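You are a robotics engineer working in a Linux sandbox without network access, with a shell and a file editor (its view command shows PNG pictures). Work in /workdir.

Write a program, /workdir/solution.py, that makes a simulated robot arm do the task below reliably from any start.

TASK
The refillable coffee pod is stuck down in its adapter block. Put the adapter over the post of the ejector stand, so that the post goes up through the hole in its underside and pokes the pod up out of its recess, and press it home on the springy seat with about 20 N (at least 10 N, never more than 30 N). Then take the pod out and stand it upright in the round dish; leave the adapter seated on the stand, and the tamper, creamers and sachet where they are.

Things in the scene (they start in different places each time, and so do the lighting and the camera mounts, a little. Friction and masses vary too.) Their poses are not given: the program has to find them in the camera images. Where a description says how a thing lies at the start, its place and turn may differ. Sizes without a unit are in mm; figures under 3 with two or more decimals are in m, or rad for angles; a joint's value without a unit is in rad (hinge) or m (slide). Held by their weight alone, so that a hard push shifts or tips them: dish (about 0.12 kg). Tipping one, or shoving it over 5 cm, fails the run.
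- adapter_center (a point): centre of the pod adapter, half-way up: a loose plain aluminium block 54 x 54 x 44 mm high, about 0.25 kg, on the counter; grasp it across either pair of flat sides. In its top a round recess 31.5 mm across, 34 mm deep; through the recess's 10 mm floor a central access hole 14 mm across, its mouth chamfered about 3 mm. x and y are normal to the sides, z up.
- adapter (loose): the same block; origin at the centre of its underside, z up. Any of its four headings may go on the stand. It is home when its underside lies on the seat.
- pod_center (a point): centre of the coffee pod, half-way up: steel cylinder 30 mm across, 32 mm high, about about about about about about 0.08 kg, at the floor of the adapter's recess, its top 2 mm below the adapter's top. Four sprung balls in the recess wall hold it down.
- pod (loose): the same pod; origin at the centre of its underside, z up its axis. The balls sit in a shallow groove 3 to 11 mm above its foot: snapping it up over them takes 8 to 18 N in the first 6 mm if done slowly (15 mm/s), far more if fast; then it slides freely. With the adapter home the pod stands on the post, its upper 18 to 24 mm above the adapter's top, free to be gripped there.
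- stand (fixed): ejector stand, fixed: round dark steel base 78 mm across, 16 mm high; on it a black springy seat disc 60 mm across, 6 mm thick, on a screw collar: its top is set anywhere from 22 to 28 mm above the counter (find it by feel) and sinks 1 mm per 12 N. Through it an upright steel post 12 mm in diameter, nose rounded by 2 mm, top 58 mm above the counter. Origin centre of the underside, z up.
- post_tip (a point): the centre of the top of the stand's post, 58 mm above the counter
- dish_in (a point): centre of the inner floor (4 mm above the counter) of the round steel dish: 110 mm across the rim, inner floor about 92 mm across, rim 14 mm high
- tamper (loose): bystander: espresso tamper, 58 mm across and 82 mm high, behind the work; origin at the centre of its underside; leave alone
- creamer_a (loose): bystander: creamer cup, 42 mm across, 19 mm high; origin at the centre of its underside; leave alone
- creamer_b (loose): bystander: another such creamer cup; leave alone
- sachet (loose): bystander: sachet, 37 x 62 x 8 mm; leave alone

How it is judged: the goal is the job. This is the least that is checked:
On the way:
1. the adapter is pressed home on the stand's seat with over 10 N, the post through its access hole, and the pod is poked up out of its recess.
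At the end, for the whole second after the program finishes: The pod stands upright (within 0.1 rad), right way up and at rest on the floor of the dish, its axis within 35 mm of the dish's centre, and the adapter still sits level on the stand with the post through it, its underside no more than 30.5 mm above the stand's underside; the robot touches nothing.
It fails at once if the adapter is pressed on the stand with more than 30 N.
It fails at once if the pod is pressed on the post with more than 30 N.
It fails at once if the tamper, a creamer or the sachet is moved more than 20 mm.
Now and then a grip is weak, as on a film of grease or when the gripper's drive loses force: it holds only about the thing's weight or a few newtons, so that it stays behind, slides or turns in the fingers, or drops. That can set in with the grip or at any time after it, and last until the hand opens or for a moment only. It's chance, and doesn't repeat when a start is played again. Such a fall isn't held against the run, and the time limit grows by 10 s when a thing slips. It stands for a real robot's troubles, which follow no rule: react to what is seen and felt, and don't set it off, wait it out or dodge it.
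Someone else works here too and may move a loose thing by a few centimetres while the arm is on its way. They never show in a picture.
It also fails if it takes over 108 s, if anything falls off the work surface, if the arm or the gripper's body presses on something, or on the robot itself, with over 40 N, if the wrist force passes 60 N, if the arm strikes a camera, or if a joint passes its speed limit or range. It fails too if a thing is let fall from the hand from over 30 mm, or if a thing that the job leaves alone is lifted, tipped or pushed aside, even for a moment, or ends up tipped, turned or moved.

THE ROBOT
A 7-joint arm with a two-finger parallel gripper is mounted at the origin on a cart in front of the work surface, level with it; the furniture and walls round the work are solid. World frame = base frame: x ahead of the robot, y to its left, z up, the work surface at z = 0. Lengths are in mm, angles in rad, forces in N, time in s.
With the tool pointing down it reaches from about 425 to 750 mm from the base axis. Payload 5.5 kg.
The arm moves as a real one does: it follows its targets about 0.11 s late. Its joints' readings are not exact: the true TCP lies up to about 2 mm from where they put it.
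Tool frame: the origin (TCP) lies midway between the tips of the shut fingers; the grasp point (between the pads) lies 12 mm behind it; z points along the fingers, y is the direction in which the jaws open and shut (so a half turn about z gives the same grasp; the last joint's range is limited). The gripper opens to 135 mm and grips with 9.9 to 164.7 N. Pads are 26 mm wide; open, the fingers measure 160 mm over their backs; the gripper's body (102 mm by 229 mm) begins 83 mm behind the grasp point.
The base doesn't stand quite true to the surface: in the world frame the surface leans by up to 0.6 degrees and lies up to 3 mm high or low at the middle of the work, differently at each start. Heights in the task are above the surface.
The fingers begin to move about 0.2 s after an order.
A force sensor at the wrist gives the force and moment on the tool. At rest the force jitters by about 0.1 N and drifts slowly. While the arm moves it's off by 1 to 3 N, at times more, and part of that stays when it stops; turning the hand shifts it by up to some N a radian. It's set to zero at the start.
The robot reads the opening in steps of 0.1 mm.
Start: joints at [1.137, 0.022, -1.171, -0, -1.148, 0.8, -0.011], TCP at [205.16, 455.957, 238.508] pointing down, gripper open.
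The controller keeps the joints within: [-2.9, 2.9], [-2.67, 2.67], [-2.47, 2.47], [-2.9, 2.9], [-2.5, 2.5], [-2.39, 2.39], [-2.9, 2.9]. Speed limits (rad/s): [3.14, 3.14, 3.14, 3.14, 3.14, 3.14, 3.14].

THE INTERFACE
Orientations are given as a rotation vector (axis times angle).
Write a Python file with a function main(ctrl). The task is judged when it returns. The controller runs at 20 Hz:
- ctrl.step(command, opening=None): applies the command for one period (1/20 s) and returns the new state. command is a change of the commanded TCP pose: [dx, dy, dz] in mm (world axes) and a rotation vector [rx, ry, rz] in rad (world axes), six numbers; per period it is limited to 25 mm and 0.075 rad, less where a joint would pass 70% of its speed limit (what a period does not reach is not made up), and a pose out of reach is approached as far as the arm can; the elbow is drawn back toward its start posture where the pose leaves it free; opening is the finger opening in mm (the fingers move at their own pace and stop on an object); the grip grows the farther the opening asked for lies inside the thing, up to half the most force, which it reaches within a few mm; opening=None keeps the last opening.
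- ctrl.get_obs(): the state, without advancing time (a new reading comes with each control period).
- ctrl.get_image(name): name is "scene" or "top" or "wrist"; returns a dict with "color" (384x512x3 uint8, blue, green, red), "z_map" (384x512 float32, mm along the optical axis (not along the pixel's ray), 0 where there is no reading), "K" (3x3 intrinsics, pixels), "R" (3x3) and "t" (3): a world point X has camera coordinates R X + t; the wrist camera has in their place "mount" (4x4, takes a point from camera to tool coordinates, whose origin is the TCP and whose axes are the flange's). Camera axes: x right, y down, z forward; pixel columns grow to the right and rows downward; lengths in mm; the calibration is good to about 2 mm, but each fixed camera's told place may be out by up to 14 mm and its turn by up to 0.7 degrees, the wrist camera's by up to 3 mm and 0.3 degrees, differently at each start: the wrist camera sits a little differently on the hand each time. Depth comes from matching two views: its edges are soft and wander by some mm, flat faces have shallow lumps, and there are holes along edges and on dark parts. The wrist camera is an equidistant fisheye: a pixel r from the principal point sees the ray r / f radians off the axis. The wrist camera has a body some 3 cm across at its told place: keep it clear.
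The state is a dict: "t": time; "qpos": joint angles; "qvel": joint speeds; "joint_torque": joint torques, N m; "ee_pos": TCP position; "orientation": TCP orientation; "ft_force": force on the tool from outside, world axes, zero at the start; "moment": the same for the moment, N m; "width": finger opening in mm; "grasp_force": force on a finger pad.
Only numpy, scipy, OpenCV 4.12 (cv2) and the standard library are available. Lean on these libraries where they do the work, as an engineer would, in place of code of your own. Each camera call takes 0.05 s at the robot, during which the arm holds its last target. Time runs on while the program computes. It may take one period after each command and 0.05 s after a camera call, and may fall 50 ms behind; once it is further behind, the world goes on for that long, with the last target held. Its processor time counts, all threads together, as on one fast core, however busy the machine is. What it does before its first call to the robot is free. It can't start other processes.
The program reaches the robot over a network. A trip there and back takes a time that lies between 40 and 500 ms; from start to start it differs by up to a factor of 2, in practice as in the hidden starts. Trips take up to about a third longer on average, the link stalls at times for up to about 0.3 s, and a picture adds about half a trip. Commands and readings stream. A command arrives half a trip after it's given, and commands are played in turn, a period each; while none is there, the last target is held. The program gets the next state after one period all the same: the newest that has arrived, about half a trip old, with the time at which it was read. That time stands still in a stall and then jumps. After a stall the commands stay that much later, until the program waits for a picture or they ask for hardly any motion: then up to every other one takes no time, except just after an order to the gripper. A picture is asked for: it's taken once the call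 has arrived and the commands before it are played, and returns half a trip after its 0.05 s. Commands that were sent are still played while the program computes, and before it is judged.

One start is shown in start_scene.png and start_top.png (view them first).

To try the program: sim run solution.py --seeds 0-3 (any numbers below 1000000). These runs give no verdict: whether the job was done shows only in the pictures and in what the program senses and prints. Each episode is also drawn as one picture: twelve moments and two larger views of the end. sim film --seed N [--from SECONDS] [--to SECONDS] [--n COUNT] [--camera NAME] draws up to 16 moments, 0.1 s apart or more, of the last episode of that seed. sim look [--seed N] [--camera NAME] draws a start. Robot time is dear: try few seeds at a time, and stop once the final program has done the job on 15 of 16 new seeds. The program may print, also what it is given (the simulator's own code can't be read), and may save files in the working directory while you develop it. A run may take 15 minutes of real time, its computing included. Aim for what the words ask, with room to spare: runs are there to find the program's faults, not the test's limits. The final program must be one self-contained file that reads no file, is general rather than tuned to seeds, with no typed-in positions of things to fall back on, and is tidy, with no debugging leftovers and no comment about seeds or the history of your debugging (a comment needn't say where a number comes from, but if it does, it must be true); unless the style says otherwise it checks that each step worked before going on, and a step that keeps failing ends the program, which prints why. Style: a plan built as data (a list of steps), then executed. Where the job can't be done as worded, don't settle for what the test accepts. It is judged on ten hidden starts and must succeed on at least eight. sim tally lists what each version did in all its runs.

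View /workdir/start_scene.png

View /workdir/start_top.png

```bash
cd /workdir; ls -la; sim --help; sim run --help; sim look --help; sim film --help; nproc; python3 -V
```

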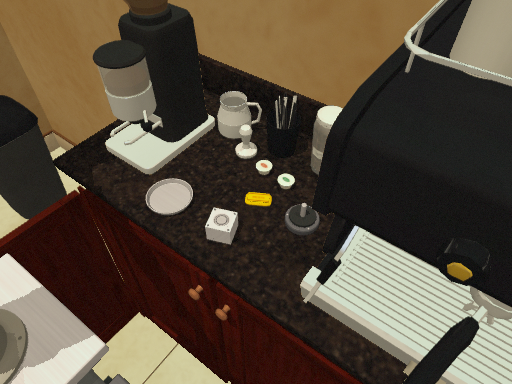

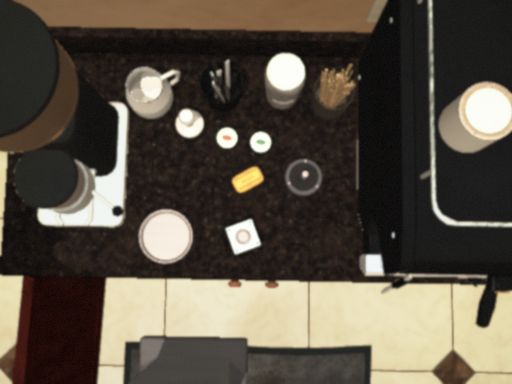

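```text
total 604
drwxr-xr-x  3 agent agent   4096 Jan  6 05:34 .
drwxr-xr-x 23 root  root    4096 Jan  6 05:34 ..
drwxr-xr-x  2 agent agent   4096 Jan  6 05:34 pics
-rw-r--r--  1 agent agent 321616 Jan  1  1970 start_scene.png
-rw-r--r--  1 agent agent 278624 Jan  1  1970 start_top.png
usage: sim [-h] {run,look,film,tally} ...

positional arguments:
  {run,look,film,tally}

options:
  -h, --help            show this help message and exit
usage: sim run [-h] [--seeds SEEDS] [--film] program

positional arguments:
  program

options:
  -h, --help     show this help message and exit
  --seeds SEEDS
  --film
usage: sim look [-h] [--seed SEED] [--camera CAMERA]

options:
  -h, --help       show this help message and exit
  --seed SEED
  --camera CAMERA
usage: sim film [-h] [--seed SEED] [--from START] [--to STOP] [--n N]
                [--camera CAMERA]

options:
  -h, --help       show this help message and exit
  --seed SEED
  --from START
  --to STOP
  --n N
  --camera CAMERA
4
Python 3.13.15
```

```bash
cd /workdir; for s in 1 2 3 4 5 6; do sim look --seed $s --camera top; done; sim look --seed 1 --camera wrist; sim look --seed 1; ls pics
cat > cap.py <<'E'
import numpy as np, pickle, time
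def main(ctrl):
    o=ctrl.get_obs(); print(o)
    d={n:ctrl.get_image(n) for n in ("scene","top","wrist")}
    d['obs']=ctrl.get_obs()
    print(d['obs']['t'])
    for n in ("scene","top","wrist"):
        print(n,{k:v for k,v in d[n].items() if k not in('color','z_map')})
    pickle.dump(d,open('cap_%d.pkl'%(time.time()*1000),'wb'))
E
sim run cap.py --seeds 0-1; ls . pics
```

```text
picture: /workdir/pics/look_1.png
picture: /workdir/pics/look_2.png
picture: /workdir/pics/look_3.png
picture: /workdir/pics/look_4.png
picture: /workdir/pics/look_5.png
picture: /workdir/pics/look_6.png
picture: /workdir/pics/look_7.png
picture: /workdir/pics/look_8.png
look_1.png
look_2.png
look_3.png
look_4.png
look_5.png
look_6.png
look_7.png
look_8.png
seed 0: ran (2.3 s)
  peaks (forces smoothed over 0.04 s; joint_speed as a share of its limit): {'wrist_N': 0.03, 'joint_speed': 0.0}
  printed:
    {'t': 0.0, 'qpos': array([ 1.13659569e+00,  2.29762630e-02, -1.17156399e+00,  7.75820150e-05,
           -1.14814612e+00,  8.00185115e-01, -1.13894140e-02]), 'qvel': array([-2.77913079e-03, -1.12629236e-03, -2.56017411e-03, -6.93324933e-05,
            2.27222940e-03,  4.87227713e-03,  4.56215779e-04]), 'joint_torque': array([-8.62247952e-02, -4.06874666e+01,  3.97039970e+01, -1.74246414e+00,
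            5.67842789e+00,  8.38181957e-03,  3.64955919e-03]), 'ee_pos': array([204.98385083, 455.66670158, 237.96726613]), 'orientation': array([ 1.70527979e+00, -2.63715512e+00,  9.75273600e-04]), 'ft_force': array([0., 0., 0.]), 'moment': array([-0.00278157, -0.00179922, -0.00418392]), 'grasp_force': 0.0, 'width': 135.219}
    0.8833
    scene {'K': array([[385.12269254,   0.        , 255.49442491],
           [  0.        , 385.12269254, 189.57107628],
           [  0.        ,   0.        ,   1.        ]]), 'R': array([[ 0.58345203, -0.81141792, -0.03441932],
           [-0.61144176, -0.4109754 , -0.67619391],
           [ 0.53453036,  0.41557212, -0.73591923]]), 't': array([-470.79682606,  298.32421149,  676.11165101])}
    top {'K': array([[661.5373694 ,   0.        , 251.35970156],
           [  0.        , 661.5373694 , 183.81200216],
           [  0.        ,   0.        ,   1.        ]]), 'R': array([[-0.0030479 , -0.99998662, -0.00417966],
           [-0.99128731,  0.00357173, -0.13166895],
           [ 0.13168212,  0.00374193, -0.99128493]]), 't': array([-158.94321956,  578.23678994, 1310.04380847])}
    wrist {'K': array([[297.31863964,   0.        , 257.36268963],
           [  0.        , 297.31863964, 194.08184878],
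           [  0.        ,   0.        ,   1.        ]]), 'mount': array([[ 7.98023817e-04, -9.57208917e-01, -2.89396705e-01,
             9.15464897e+01],
           [ 9.99999210e-01,  4.82954248e-04,  1.16012058e-03,
            -1.98531592e+01],
           [-9.70712397e-04, -2.89397403e-01,  9.57208546e-01,
            -1.94256441e+02],
           [ 0.00000000e+00,  0.00000000e+00,  0.00000000e+00,
             1.00000000e+00]])}
seed 1: ran (2.61 s)
  peaks (forces smoothed over 0.04 s; joint_speed as a share of its limit): {'wrist_N': 0.04, 'joint_speed': 0.0}
  printed:
    {'t': 0.0, 'qpos': array([ 1.13660595e+00,  2.29808080e-02, -1.17157332e+00,  7.25720955e-05,
           -1.14814940e+00,  8.00206247e-01, -1.14027886e-02]), 'qvel': array([-0.00257256, -0.00018374,  0.00325809,  0.00239005,  0.00205299,
            0.00288013,  0.00110211]), 'joint_torque': array([-3.35324767e-01, -4.02163905e+01,  3.96630327e+01, -1.77971059e+00,
            5.79848266e+00, -3.74705714e-02,  3.69615112e-03]), 'ee_pos': array([204.97562087, 455.65506415, 237.96016434]), 'orientation': array([ 1.70529228e+00, -2.63711141e+00,  1.01351470e-03]), 'ft_force': array([0., 0., 0.]), 'moment': array([ 0.00412874, -0.00944636,  0.0027948 ]), 'grasp_force': 0.0, 'width': 135.219}
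    1.1917
    scene {'K': array([[385.12269254,   0.        , 255.49442491],
           [  0.        , 385.12269254, 189.57107628],
           [  0.        ,   0.        ,   1.        ]]), 'R': array([[ 0.59582185, -0.80305526, -0.00992836],
           [-0.59146873, -0.43040671, -0.68184662],
           [ 0.54328728,  0.41213143, -0.73142779]]), 't': array([-479.19125698,  313.97806772,  644.94665304])}
    top {'K': array([[661.5373694 ,   0.        , 251.35970156],
           [  0.        , 661.5373694 , 183.81200216],
           [  0.        ,   0.        ,   1.        ]]), 'R': array([[-1.89222625e-02, -9.99820958e-01,  8.05754869e-06],
           [-9.94816908e-01,  1.88267523e-02, -9.99243340e-02],
           [ 9.99062917e-02, -1.89881026e-03, -9.94995039e-01]]), 't': array([-157.57744761,  538.21610147, 1314.50210579])}
    wrist {'K': array([[297.31863964,   0.        , 257.36268963],
           [  0.        , 297.31863964, 194.08184878],
           [  0.        ,   0.        ,   1.        ]]), 'mount': array([[ 7.98023817e-04, -9.57208917e-01, -2.89396705e-01,
             9.15463560e+01],
           [ 9.99999210e-01,  4.82954248e-04,  1.16012058e-03,
            -1.98524786e+01],
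           [-9.70712397e-04, -2.89397403e-01,  9.57208546e-01,
            -1.94254919e+02],
           [ 0.00000000e+00,  0.00000000e+00,  0.00000000e+00,
             1.00000000e+00]])}
2 run
.:
cap.py
cap_1799213735526.pkl
cap_1799213736355.pkl
pics
start_scene.png
start_top.png

pics:
look_1.png
look_2.png
look_3.png
look_4.png
look_5.png
look_6.png
look_7.png
look_8.png
```

```bash
cd /workdir; python3 -c "
import cv2,numpy as np,pickle,glob
ims=[cv2.imread(f'pics/look_{i}.png') for i in range(1,9)]
print([i.shape for i in ims])
ims=[cv2.resize(i,(512,384)) for i in ims]
cv2.imwrite('m.png',np.vstack([np.hstack(ims[:3]),np.hstack(ims[3:6]),np.hstack(ims[6:]+ims[:1])]))
d=pickle.load(open(sorted(glob.glob('cap_*.pkl'))[0],'rb'))
rows=[]
for n in ('scene','top'):
  im=d[n];z=im['z_map'];v,u=np.mgrid[:384,:512];K=im['K']
  P=np.dstack([(u-K[0,2])/K[0,0]*z,(v-K[1,2])/K[1,1]*z,z]);W=(P-im['t'])@im['R']
  h=cv2.applyColorMap(np.clip((W[...,2]+20)*2.5,0,255).astype('u1'),cv2.COLORMAP_TURBO);h[z==0]=0
  rows.append(np.hstack([im['color'],h]))
  print(-im['R'].T@im['t'])
  if n=='top':
    for p in [(243,236),(304,176),(165,236),(358,200),(370,200),(390,200),(372,265),(120,200),(50,180),(285,75),(335,90),(189,123),(250,277),(400,280),(487,310),(30,80)]: print(p,W[p[1],p[0]])
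cv2.imwrite('h.png',cv2.resize(np.vstack(rows),None,fx=1.5,fy=1.5))
"
```

View /workdir/m.png

View /workdir/h.png

```text
[(384, 512, 3), (384, 512, 3), (384, 512, 3), (384, 512, 3), (384, 512, 3), (384, 512, 3), (384, 512, 3), (384, 512, 3)]
[ 120.82951405 -515.48157621  681.059209  ]
[ 401.11772542 -165.18610575 1361.70522905]
(243, 236) [ 430.47992671 -148.62354519    2.54273019]
(304, 176) [ 551.89260872 -276.99202476    1.33635593]
(165, 236) [ 4.33571372e+02  1.15118770e+01 -3.02292316e-01]
(358, 200) [ 500.05874794 -387.06207035    0.7325818 ]
(370, 200) [ 401.11772542 -165.18610575 1361.70522905]
(390, 200) [ 473.41511735 -378.2226445   354.51300386]
(372, 265) [ 401.11772542 -165.18610575 1361.70522905]
(120, 200) [ 401.11772542 -165.18610575 1361.70522905]
(50, 180) [521.89488519 162.58633807 283.56153185]
(285, 75) [ 725.21580139 -234.10742262  153.86393929]
(335, 90) [ 401.11772542 -165.18610575 1361.70522905]
(189, 123) [660.921394   -43.28925189  35.6272953 ]
(250, 277) [ 308.06234792 -158.68404174 -974.65450216]
(400, 280) [ 287.85160854 -682.61580623 -972.22085408]
(487, 310) [ 401.11772542 -165.18610575 1361.70522905]
(30, 80) [619.97216842 109.85305799 544.75108615]
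```

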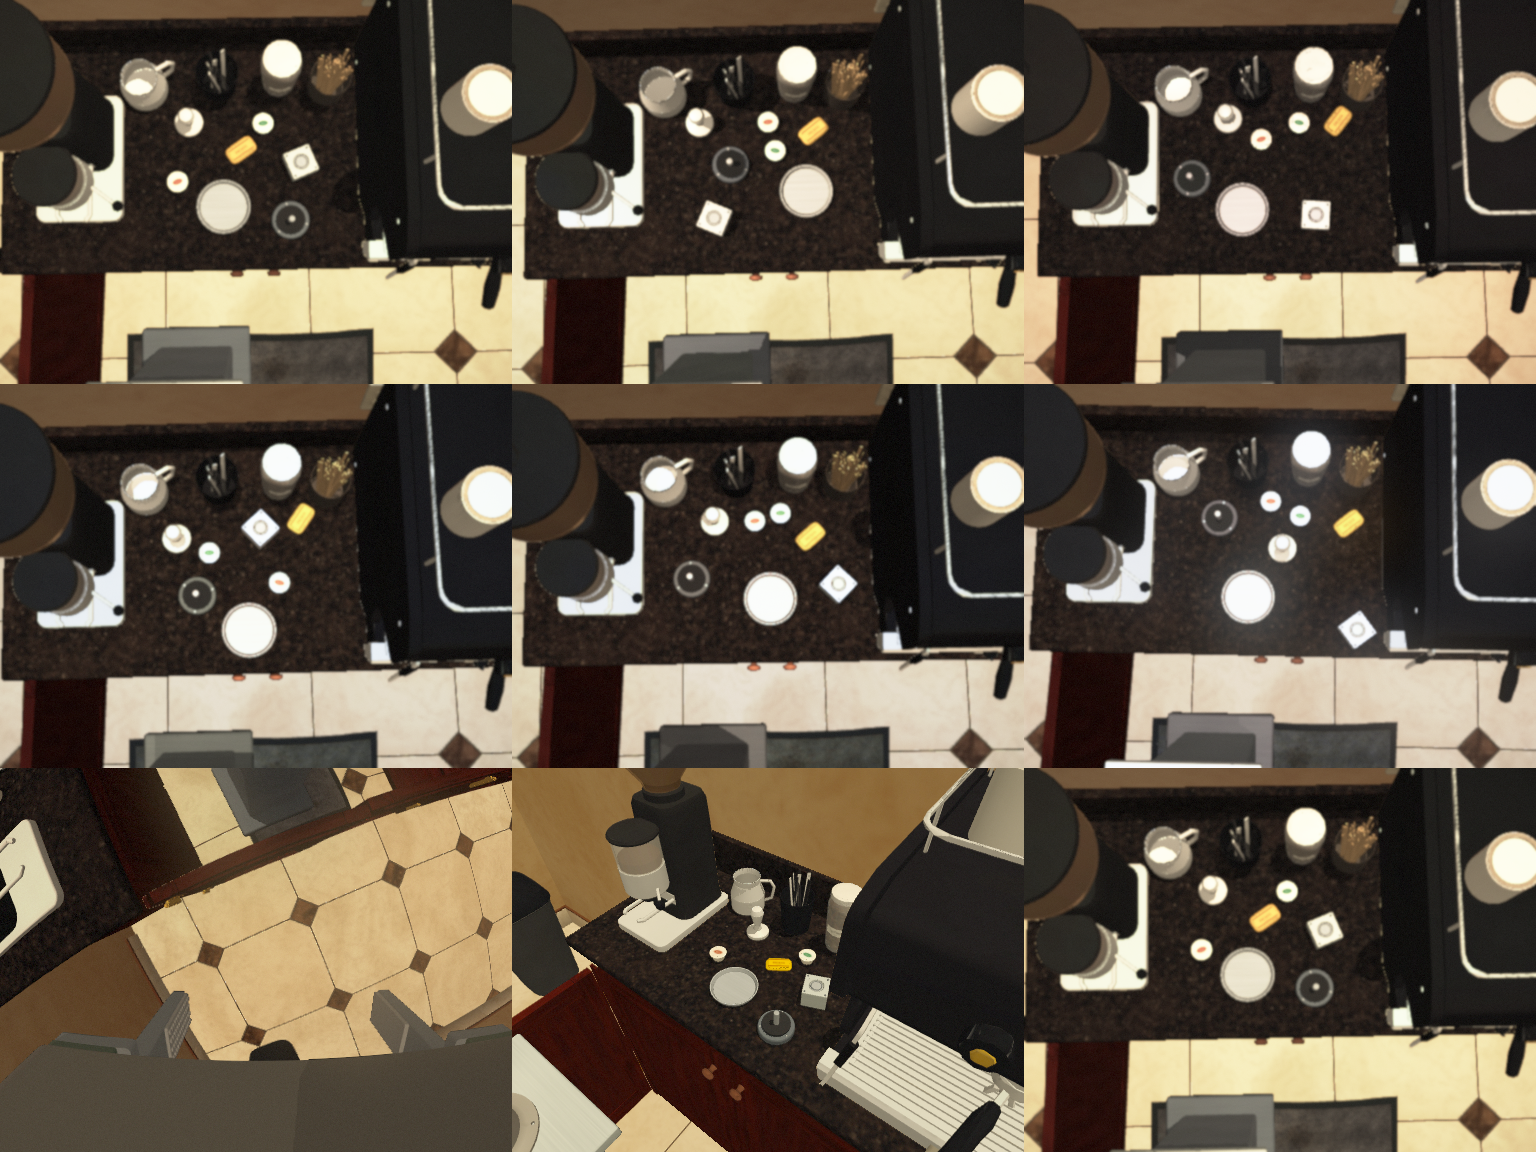

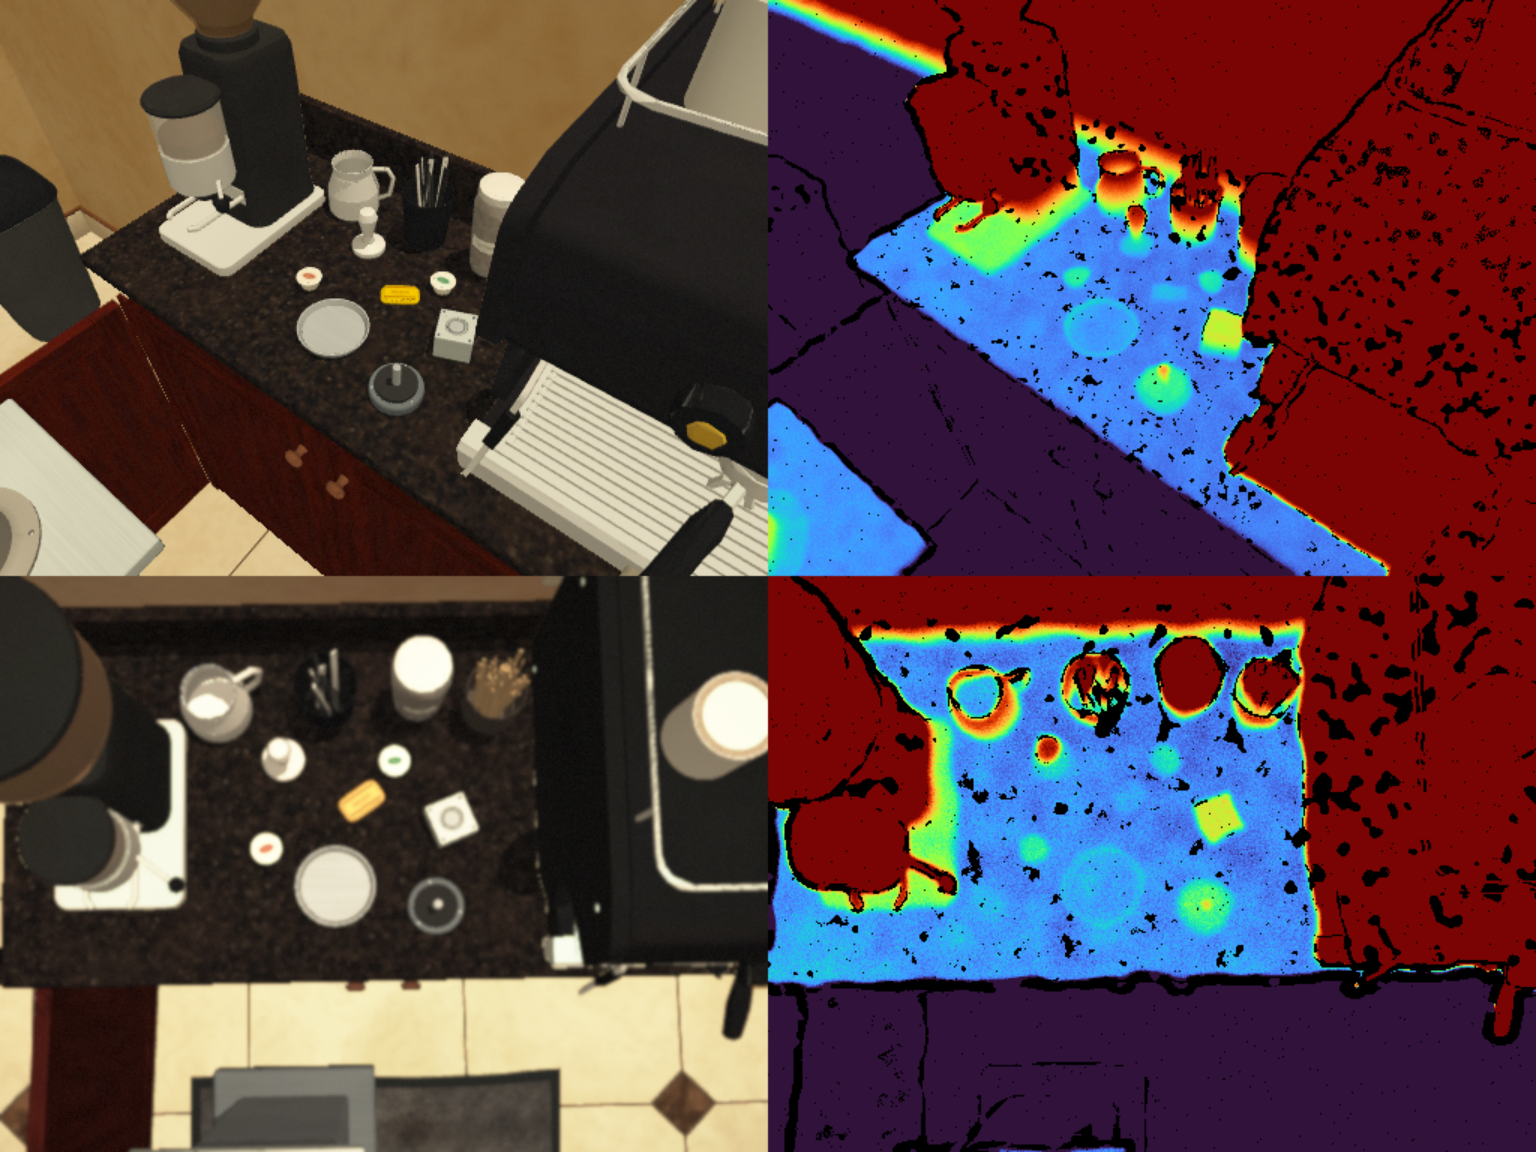

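```bash
cd /workdir; cat > hm.py <<'E'
import cv2,numpy as np,pickle,glob
d=pickle.load(open(sorted(glob.glob('cap_*.pkl'))[0],'rb'))
out=[]
for n in ('scene','top'):
  im=d[n];z=im['z_map'];v,u=np.mgrid[:384,:512];K=im['K']
  P=np.dstack([(u-K[0,2])/K[0,0]*z,(v-K[1,2])/K[1,1]*z,z]);W=((P-im['t'])@im['R'])[z>0]
  H=np.full((200,280),-100.)
  i=((900-W[:,0])/4).astype(int);j=((500-W[:,1])/4).astype(int)
  ok=(i>=0)&(i<200)&(j>=0)&(j<280)
  np.maximum.at(H,(i[ok],j[ok]),W[ok,2])
  h=cv2.applyColorMap(np.clip((H+20)*.45,0,255).astype('u1'),cv2.COLORMAP_TURBO);h[H<-50]=0
  h=cv2.resize(h,None,fx=4,fy=4,interpolation=0)
  for x in range(200,900,100): cv2.line(h,(0,900-x),(1120,900-x),(255,255,255));cv2.putText(h,str(x),(0,900-x),0,.5,(255,255,255))
  for y in range(-600,500,100): cv2.line(h,(500-y,0),(500-y,800),(255,255,255));cv2.putText(h,str(y),(500-y,790),0,.5,(255,255,255))
  out.append(h)
  for z0 in range(50,600,50):
    s=W[(W[:,2]>z0)&(W[:,2]<z0+50)&(W[:,0]<640)&(W[:,0]>250)&(W[:,1]<-250)&(W[:,1]>-480)]
    g=W[(W[:,2]>z0)&(W[:,2]<z0+50)&(W[:,0]<640)&(W[:,0]>250)&(W[:,1]>30)&(W[:,1]<350)]
    print(n,z0,'machine ymax,xmin',np.round([np.percentile(s[:,1],99.5),np.percentile(s[:,0],.5)]) if len(s) else '', 'grinder ymin,xmin',np.round([np.percentile(g[:,1],.5),np.percentile(g[:,0],.5)]) if len(g) else '')
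cv2.imwrite('h.png',np.vstack(out))
E
python3 hm.py
```

View /workdir/h.png

```text
scene 50 machine ymax,xmin [-262.  397.] grinder ymin,xmin [ 95. 488.]
scene 100 machine ymax,xmin [-392.  384.] grinder ymin,xmin [ 63. 497.]
scene 150 machine ymax,xmin [-390.  368.] grinder ymin,xmin [ 57. 494.]
scene 200 machine ymax,xmin [-360.  374.] grinder ymin,xmin [ 97. 497.]
scene 250 machine ymax,xmin [-343.  386.] grinder ymin,xmin [100. 496.]
scene 300 machine ymax,xmin [-389.  396.] grinder ymin,xmin [103. 593.]
scene 350 machine ymax,xmin [-394.  399.] grinder ymin,xmin [ 97. 578.]
scene 400 machine ymax,xmin [-396.  403.] grinder ymin,xmin 
scene 450 machine ymax,xmin [-411.  467.] grinder ymin,xmin 
scene 500 machine ymax,xmin [-425.  462.] grinder ymin,xmin 
scene 550 machine ymax,xmin  grinder ymin,xmin 
top 50 machine ymax,xmin [-378.  353.] grinder ymin,xmin [ 90. 467.]
top 100 machine ymax,xmin [-377.  384.] grinder ymin,xmin [ 72. 483.]
top 150 machine ymax,xmin [-377.  365.] grinder ymin,xmin [ 70. 484.]
top 200 machine ymax,xmin [-377.  367.] grinder ymin,xmin [111. 484.]
top 250 machine ymax,xmin [-377.  380.] grinder ymin,xmin [115. 484.]
top 300 machine ymax,xmin [-378.  383.] grinder ymin,xmin [110. 567.]
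top 350 machine ymax,xmin [-378.  386.] grinder ymin,xmin [ 97. 555.]
top 400 machine ymax,xmin [-379.  396.] grinder ymin,xmin [ 85. 550.]
top 450 machine ymax,xmin [-389.  449.] grinder ymin,xmin [ 82. 548.]
top 500 machine ymax,xmin [-439.  557.] grinder ymin,xmin [ 82. 550.]
top 550 machine ymax,xmin  grinder ymin,xmin [111. 561.]
```

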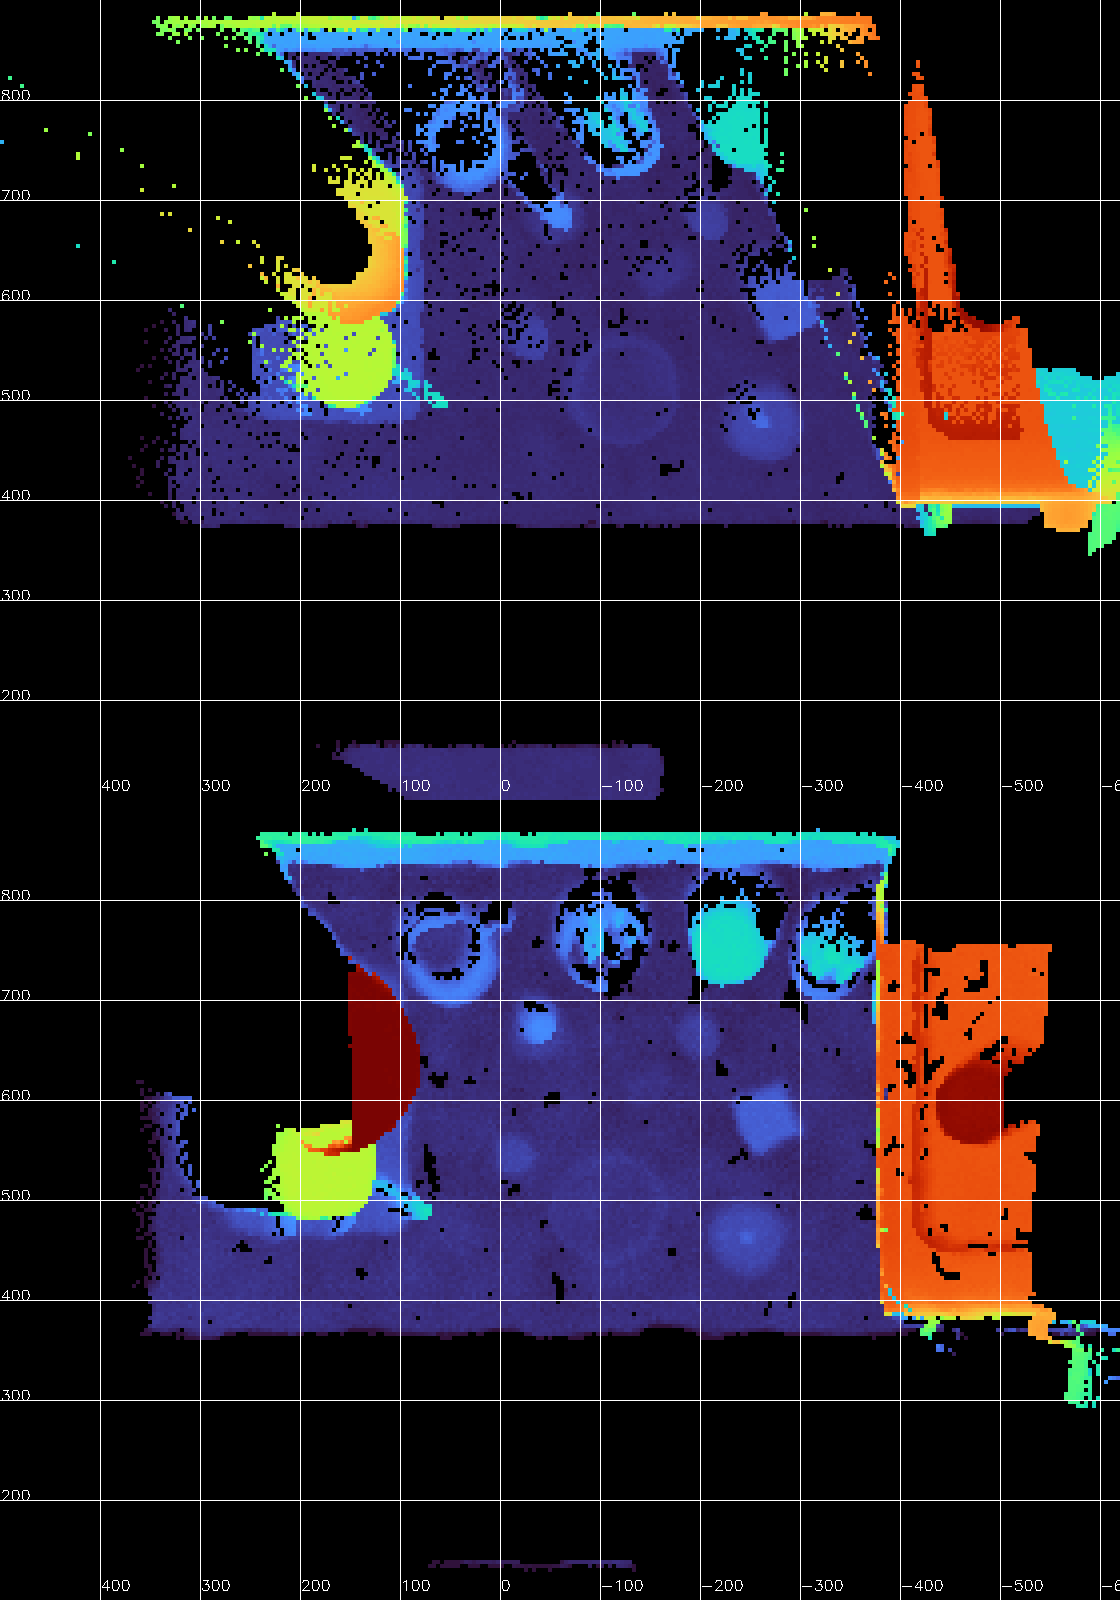

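```bash
cd /workdir; mkdir -p data; mv cap_*.pkl data/; cat > exp1.py <<'E'
import numpy as np, pickle, time
from scipy.spatial.transform import Rotation as Ro
def main(ctrl):
    log=[];ims=[]
    o=ctrl.get_obs(); S=dict(p=np.array(o['ee_pos']),r=Ro.from_rotvec(o['orientation']))
    def step(c,w=None):
        o=ctrl.step(c,w); log.append((S['p'].copy(),S['r'].as_rotvec(),o)); return o
    def ori(yaw,tilt=0): return Ro.from_euler('z',yaw)*Ro.from_euler('y',np.pi+tilt)
    def go(p,r,v=150,w=None,hold=12):
        p=np.array(p,float);d=p-S['p'];dr=(r*S['r'].inv()).as_rotvec()
        n=int(max(np.linalg.norm(d)/v,np.linalg.norm(dr)/.7,.3)*20*1.5)
        s=np.diff((lambda u:u*u*(3-2*u))(np.linspace(0,1,n+1)))
        for k in s:
            S['p']=S['p']+d*k;S['r']=Ro.from_rotvec(dr*k)*S['r'];step(np.r_[d*k,dr*k],w)
        for _ in range(hold): step(np.zeros(6))
    def snap(n='wrist'):
        im=ctrl.get_image(n);o=ctrl.get_obs();o2=step(np.zeros(6));ims.append((n,im,o2));print(n,o['t'],o2['t'],np.round(o2['ee_pos']-S['p'],2),np.round(o2['qpos'],2),np.round(o2['ft_force'],1))
    snap('top');snap('scene')
    go([260,340,330],ori(.9),hold=0)
    go([380,150,330],ori(.3),hold=0)
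    go([430,-140,280],ori(0));snap();snap('scene');snap('top')
    go([500,-140,170],ori(0),w=80);snap();snap('scene')
    go([500,-140,170],ori(1.2));snap();snap('scene')
    go([500,-140,170],ori(1.2,.4));snap();snap('scene')
    go([500,-140,170],ori(0));
    go([500,-140,170],ori(-1.5));snap();snap('scene')
    go([500,-140,170],ori(-1.5,-.4),w=0);snap();snap('scene')
    go([420,-200,120],ori(-.4));snap();snap('scene')
    pickle.dump((log,ims),open('data/exp1.pkl','wb'))
E
sim run exp1.py --seeds 6; sed -i "s#'cap_%d#'data/cap_%d#; /print/d; /for n in (\"scene\",\"top\",\"wrist\"):$/d" cap.py; sim run cap.py --seeds 2-11 | tail -1; ls pics data
python3 -c "
import pickle,cv2,numpy as np
log,ims=pickle.load(open('data/exp1.pkl','rb'))
a=[i[1]['color'] for i in ims[2:]]
a=a+a[:15-len(a)]
cv2.imwrite('m.png',np.vstack([np.hstack(a[i:i+3]) for i in range(0,15,3)]))"
```

View /workdir/m.png

```text
seed 6: ran (34.33 s)
  peaks (forces smoothed over 0.04 s; joint_speed as a share of its limit): {'wrist_N': 1.4, 'joint_speed': 0.33}
  printed:
    top 0.2333 0.2833 [-0.01  0.   -0.01] [ 1.14  0.02 -1.17  0.   -1.15  0.8  -0.01] [-0.1 -0.1 -0. ]
    scene 0.7083 0.7583 [-0.    0.01 -0.  ] [ 1.14  0.02 -1.17  0.   -1.15  0.8  -0.01] [-0.1 -0.1  0.1]
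    wrist 8.375 8.4167 [ 0.75 -0.03  0.57] [-0.33 -0.08 -1.17  0.   -1.22  0.83 -0.33] [ 2.9 -4.6  0.2]
    scene 8.8167 8.8667 [ 0.77 -0.03  0.57] [-0.33 -0.08 -1.17  0.   -1.22  0.83 -0.33] [ 2.7 -4.5  0.4]
    top 9.3083 9.3583 [ 0.77 -0.04  0.57] [-0.33 -0.08 -1.17  0.   -1.22  0.83 -0.33] [ 2.8 -4.7  0.2]
    wrist 11.7167 11.7667 [0.24 0.17 0.61] [-0.28  0.06 -1.28  0.   -1.11  0.69 -0.28] [ 3.1 -4.8  0.1]
    scene 12.1333 12.1833 [0.26 0.18 0.61] [-0.28  0.06 -1.28  0.   -1.11  0.69 -0.28] [ 2.9 -4.9  0.2]
    wrist 15.7333 15.7917 [ 0.5   1.01 -0.46] [-0.28  0.06 -1.28  0.   -1.11  0.69 -1.48] [-0.   0.2  0.5]
    scene 16.1833 16.2333 [0.99 0.87 0.15] [-0.28  0.06 -1.28  0.   -1.11  0.69 -1.48] [-0.3 -0.1  0.6]
    wrist 18.1167 18.15 [0.18 0.64 0.44] [ 0.09  0.19 -1.23 -0.37 -1.1   0.78 -1.2 ] [-1.  -0.9 -2.1]
    scene 18.5167 18.5667 [ 0.2  -0.05  0.74] [ 0.09  0.19 -1.23 -0.38 -1.1   0.78 -1.2 ] [-1.2 -1.  -1.8]
    wrist 26.0083 26.0083 [0.29 0.4  0.7 ] [-0.28  0.06 -1.28  0.   -1.11  0.7   1.22] [-1.5 -9.6  0. ]
    scene 26.4583 26.5083 [0.41 1.07 0.71] [-0.28  0.06 -1.28  0.   -1.11  0.7   1.22] [-1.6 -9.7  0. ]
    wrist 28.3583 28.3917 [0.17 0.35 0.57] [ 0.13 -0.02 -1.45 -0.41 -1.13  0.6   1.57] [ -2.  -10.4   2.3]
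    scene 28.8083 28.8583 [0.17 0.35 0.54] [ 0.13 -0.02 -1.45 -0.41 -1.13  0.6   1.57] [ -2.  -10.4   2.2]
    wrist 32.325 32.3667 [-0.03  0.35  0.49] [-0.46 -0.09 -1.52 -0.   -1.15  0.56 -0.06] [ 2.2 -6.8  0.2]
    scene 32.7417 32.7917 [0.16 0.3  0.54] [-0.46 -0.09 -1.52 -0.   -1.15  0.56 -0.06] [ 2.3 -6.5  0.1]
seed 6 drawn, picture: /workdir/pics/film_3_6.png
1 run
10 run
data:
cap_1799213735526.pkl
cap_1799213736355.pkl
cap_1799213859425.pkl
cap_1799213859930.pkl
cap_1799213860621.pkl
cap_1799213860740.pkl
cap_1799213865459.pkl
cap_1799213867557.pkl
cap_1799213868037.pkl
cap_1799213868234.pkl
cap_1799213872068.pkl
cap_1799213873508.pkl
exp1.pkl

pics:
film_3_6.png
look_1.png
look_2.png
look_3.png
look_4.png
look_5.png
look_6.png
look_7.png
look_8.png
```

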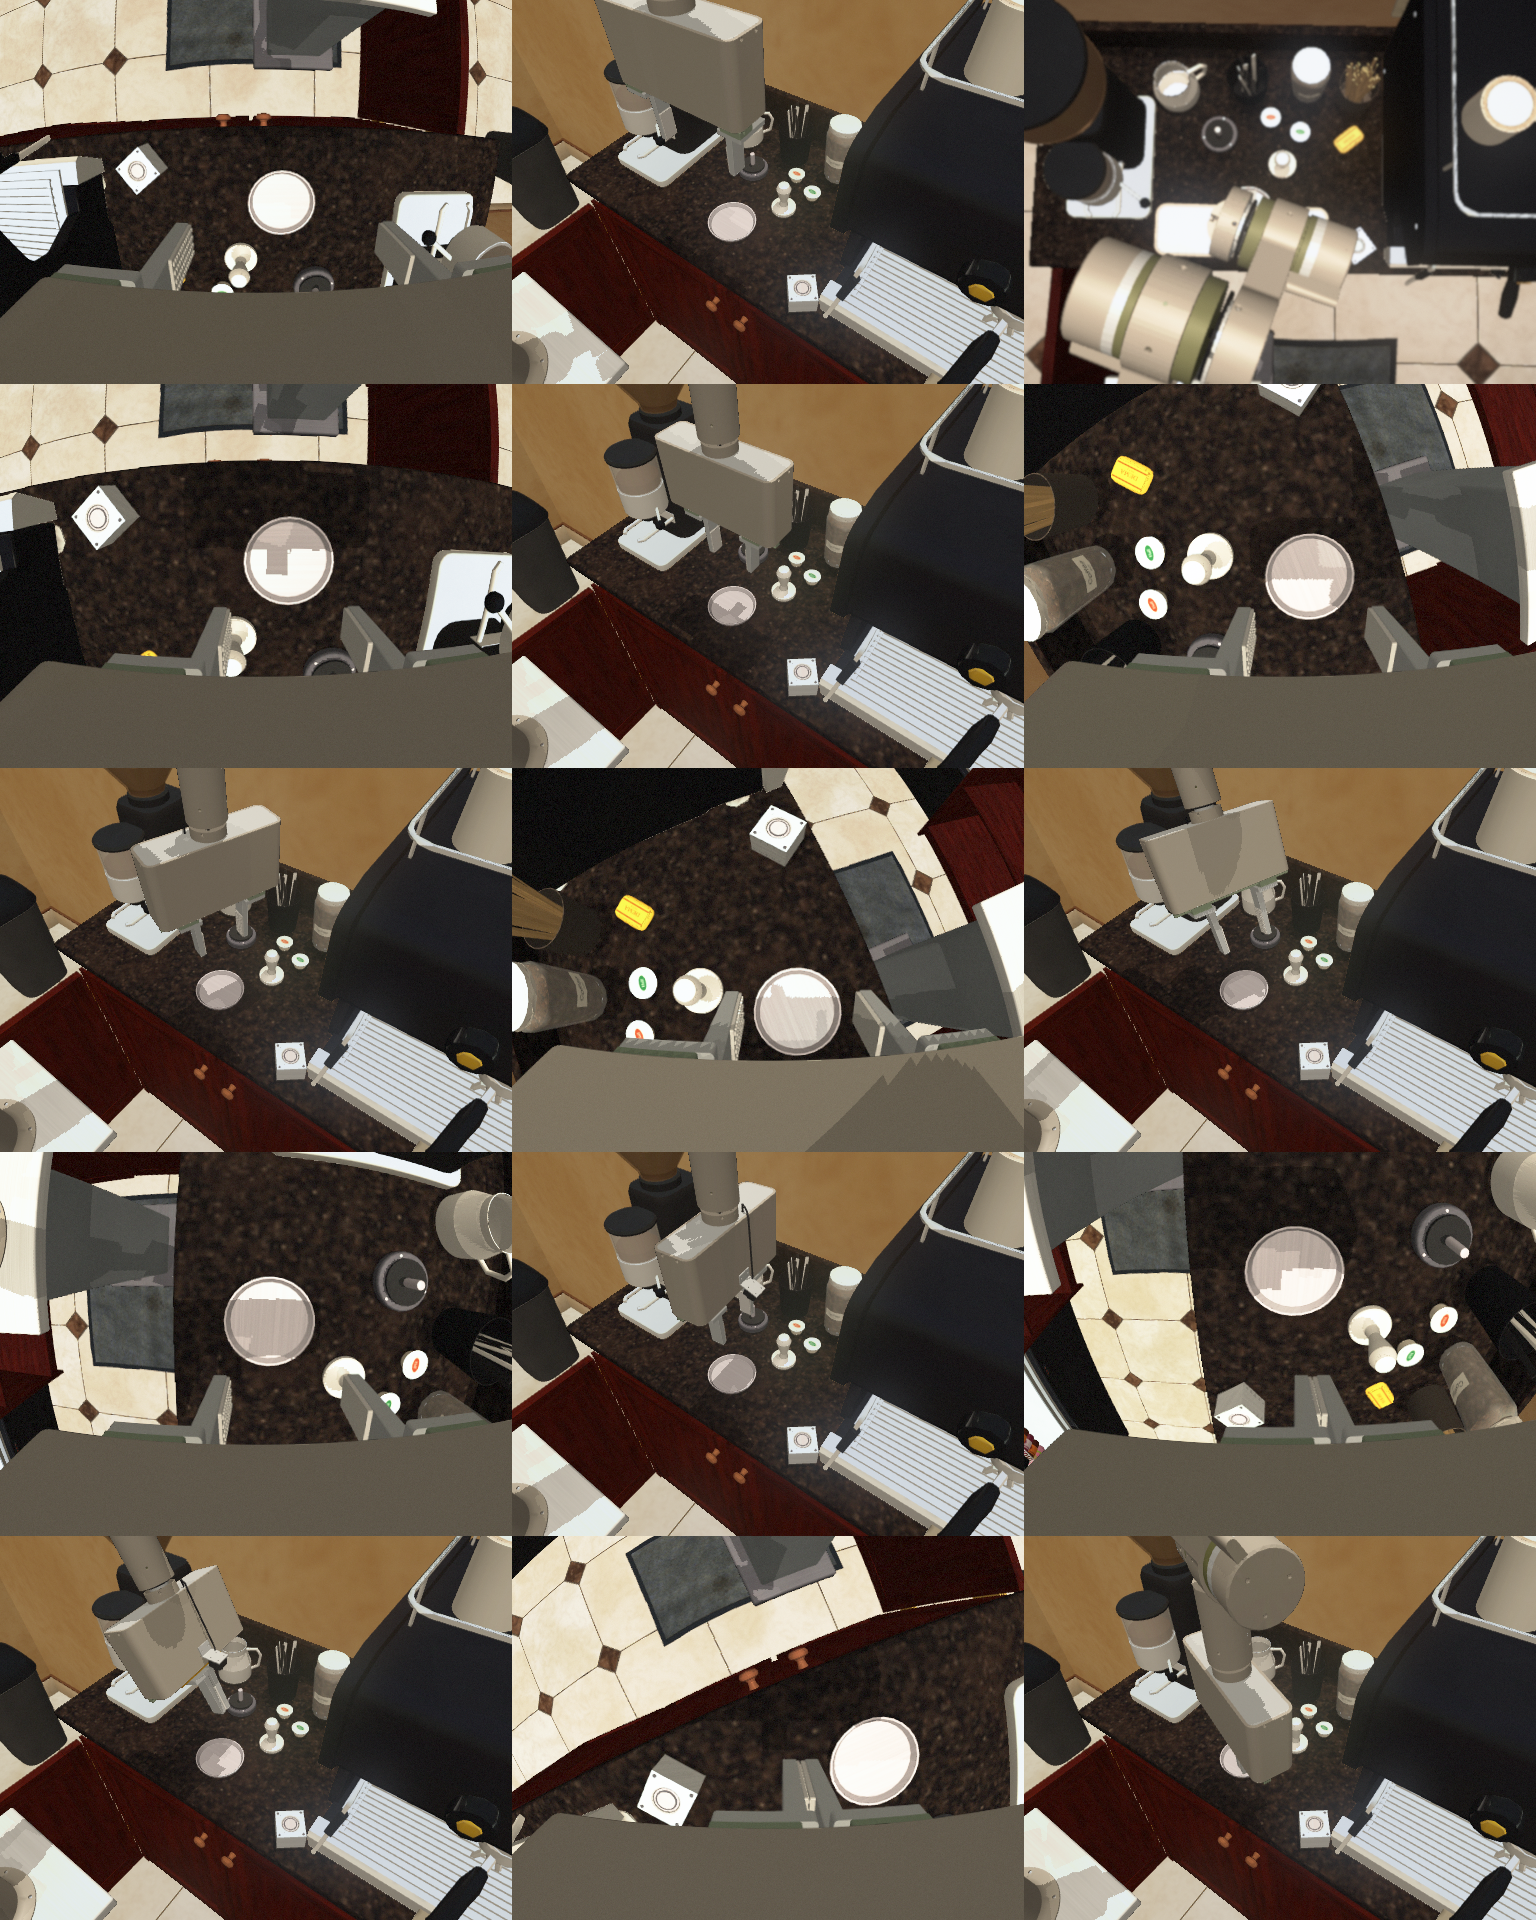

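```bash
cd /workdir; cat > kin.py <<'E'
import pickle,numpy as np,cv2
from scipy.spatial.transform import Rotation as Ro
from scipy.optimize import least_squares
np.set_printoptions(precision=3,suppress=True,linewidth=160)
log,ims=pickle.load(open('data/exp1.pkl','rb'))
Q=np.array([l[2]['qpos'] for l in log]);P=np.array([l[2]['ee_pos'] for l in log]);R=Ro.from_rotvec([l[2]['orientation'] for l in log])
print(Q.min(0),Q.max(0))
q0=Q[0];
def fk(x,Q):
    Rm=Ro.identity(len(Q));p=np.zeros((len(Q),3))
    for i in range(7):
        w=x[6*i:6*i+3];w=w/np.linalg.norm(w);c=x[6*i+3:6*i+6]*100
        r=Ro.from_rotvec(np.outer(Q[:,i]-q0[i],w))
        p=p+Rm.apply(c-r.apply(c));Rm=Rm*r
    return p+Rm.apply(P[0]),Rm*R[0]
def res(x):
    p,r=fk(x,Q[::3]);X=x.reshape(7,6)
    return np.r_[(p-P[::3]).ravel(),300*(r*R[::3].inv()).as_rotvec().ravel(),np.linalg.norm(X[:,:3],axis=1)-1,(X[:,:3]*X[:,3:]).sum(1)]
best=None
rng=np.random.default_rng(0)
for k in range(6):
    x=rng.normal(size=42);x[:6]=[0,0,1,0,0,0];x[36:]=[0,0,-1,2,4.5,0]
    s=least_squares(res,x,max_nfev=80)
    print(s.cost)
    if best is None or s.cost<best.cost:best=s
X=best.x.reshape(7,6).copy();X[:,3:]*=100
Rz=Ro.from_euler('z',-q0[0]);print(np.c_[Rz.apply(X[:,:3]),Rz.apply(X[:,3:])],Rz.apply(P[0]))
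t=np.array([l[2]['t'] for l in log]);C=np.array([l[0] for l in log])
for i in range(95,135,2):print(t[i],C[i],P[i],log[i][2]['ft_force'])
print([ (round(l[2]['t'],2),l[2]['width']) for l in log[125:190:2]])
a=[ims[i][1]['color'] for i in (12,16)]
cv2.imwrite('m.png',np.hstack([cv2.resize(i[:260,80:340],None,fx=3,fy=3,interpolation=cv2.INTER_CUBIC) for i in a]))
E
python3 kin.py
```

View /workdir/pics/film_3_6.png

View /workdir/m.png

```text
[-0.456 -0.193 -1.575 -0.405 -1.284  0.487 -1.484] [ 1.137  0.204 -1.084  0.002 -1.098  0.921  1.571]
8.65216879905294e-24
834.6578527526594
9.419615349492584e-24
4281.46222724208
8.461242912312293e-24
9.031843166925489e-24
[[   0.       0.       1.       0.      -0.      -0.   ]
 [   0.       1.      -0.      -0.       0.     278.52 ]
 [   0.      -1.      -0.       7.21    -0.     592.267]
 [   0.93     0.       0.367 -201.419   21.19   509.847]
 [   0.      -1.      -0.     402.186   -0.048  748.303]
 [  -0.       1.       0.     500.148   -0.037  652.947]
 [  -0.001    0.      -1.     499.28     5.754   -0.663]] [499.597   5.735 237.957]
5.4667 [392.216  79.146 317.784] [384.725 133.592 327.881] [ 3.137 -2.987  0.566]
5.55 [394.494  65.935 315.506] [385.699 126.807 326.588] [ 2.948 -3.537  1.083]
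5.6333 [396.871  52.148 313.129] [386.419 119.011 325.213] [ 3.382 -2.577  0.335]
5.7583 [399.324  37.921 310.676] [388.265 105.996 322.985] [ 1.488 -2.659  0.551]
5.8667 [401.83   23.388 308.17 ] [390.224  93.493 320.825] [ 3.011 -2.847 -0.258]
5.95 [404.364   8.686 305.636] [391.937  83.204 319.058] [ 2.987 -2.625  0.123]
6.05 [406.905  -6.05  303.095] [394.172  70.209 316.834] [ 2.744 -3.357  0.682]
6.1667 [409.428 -20.684 300.572] [396.881  54.271 314.092] [ 2.912 -3.754 -0.042]
6.2417 [411.911 -35.081 298.089] [398.486  43.667 312.229] [ 2.892 -2.804  1.318]
6.3583 [414.328 -49.105 295.672] [400.572  26.777 309.562] [ 2.873 -3.05   0.04 ]
6.4667 [416.659 -62.621 293.341] [402.027  10.908 307.677] [ 2.911 -4.215 -0.479]
6.5417 [418.878 -75.493 291.122] [402.754  -0.071 306.713] [ 1.987 -4.188 -0.206]
6.6583 [420.963 -87.586 289.037] [405.614 -17.045 304.798] [ 2.302 -3.682  0.037]
6.75 [422.89  -98.763 287.11 ] [407.922 -30.206 302.628] [ 2.949 -3.446 -0.283]
6.8667 [ 424.636 -108.89   285.364] [410.589 -46.531 299.584] [ 3.362 -4.518  0.176]
6.9667 [ 426.178 -117.831  283.822] [412.495 -59.953 296.547] [ 3.213 -4.378  0.695]
7.0667 [ 427.491 -125.451  282.509] [414.548 -72.769 292.86 ] [ 2.599 -3.892  0.625]
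7.1083 [ 428.554 -131.613  281.446] [415.659 -77.944 291.027] [ 2.339 -4.07   0.848]
7.25 [ 429.342 -136.182  280.658] [419.857 -94.618 287.046] [ 2.962 -4.35  -0.496]
7.3667 [ 429.832 -139.023  280.168] [ 423.11  -106.928  285.376] [ 2.872 -4.821  0.614]
[(6.97, 135.219), (7.07, 135.219), (7.11, 135.219), (7.25, 135.219), (7.37, 135.219), (7.45, 135.219), (7.54, 135.219), (7.63, 135.219), (7.76, 135.219), (7.87, 135.219), (7.96, 135.219), (8.07, 135.219), (8.87, 135.219), (9.38, 135.219), (9.51, 135.219), (9.61, 135.219), (9.72, 135.219), (9.79, 135.219), (9.89, 129.602), (10.01, 108.36699999999999), (10.08, 93.434), (10.21, 80.967), (10.32, 80.145), (10.4, 80.008), (10.48, 80.008), (10.61, 80.008), (10.67, 80.008), (10.82, 80.008), (10.92, 80.008), (11.02, 80.008), (11.09, 80.008), (11.22, 80.008), (11.77, 80.008)]
```

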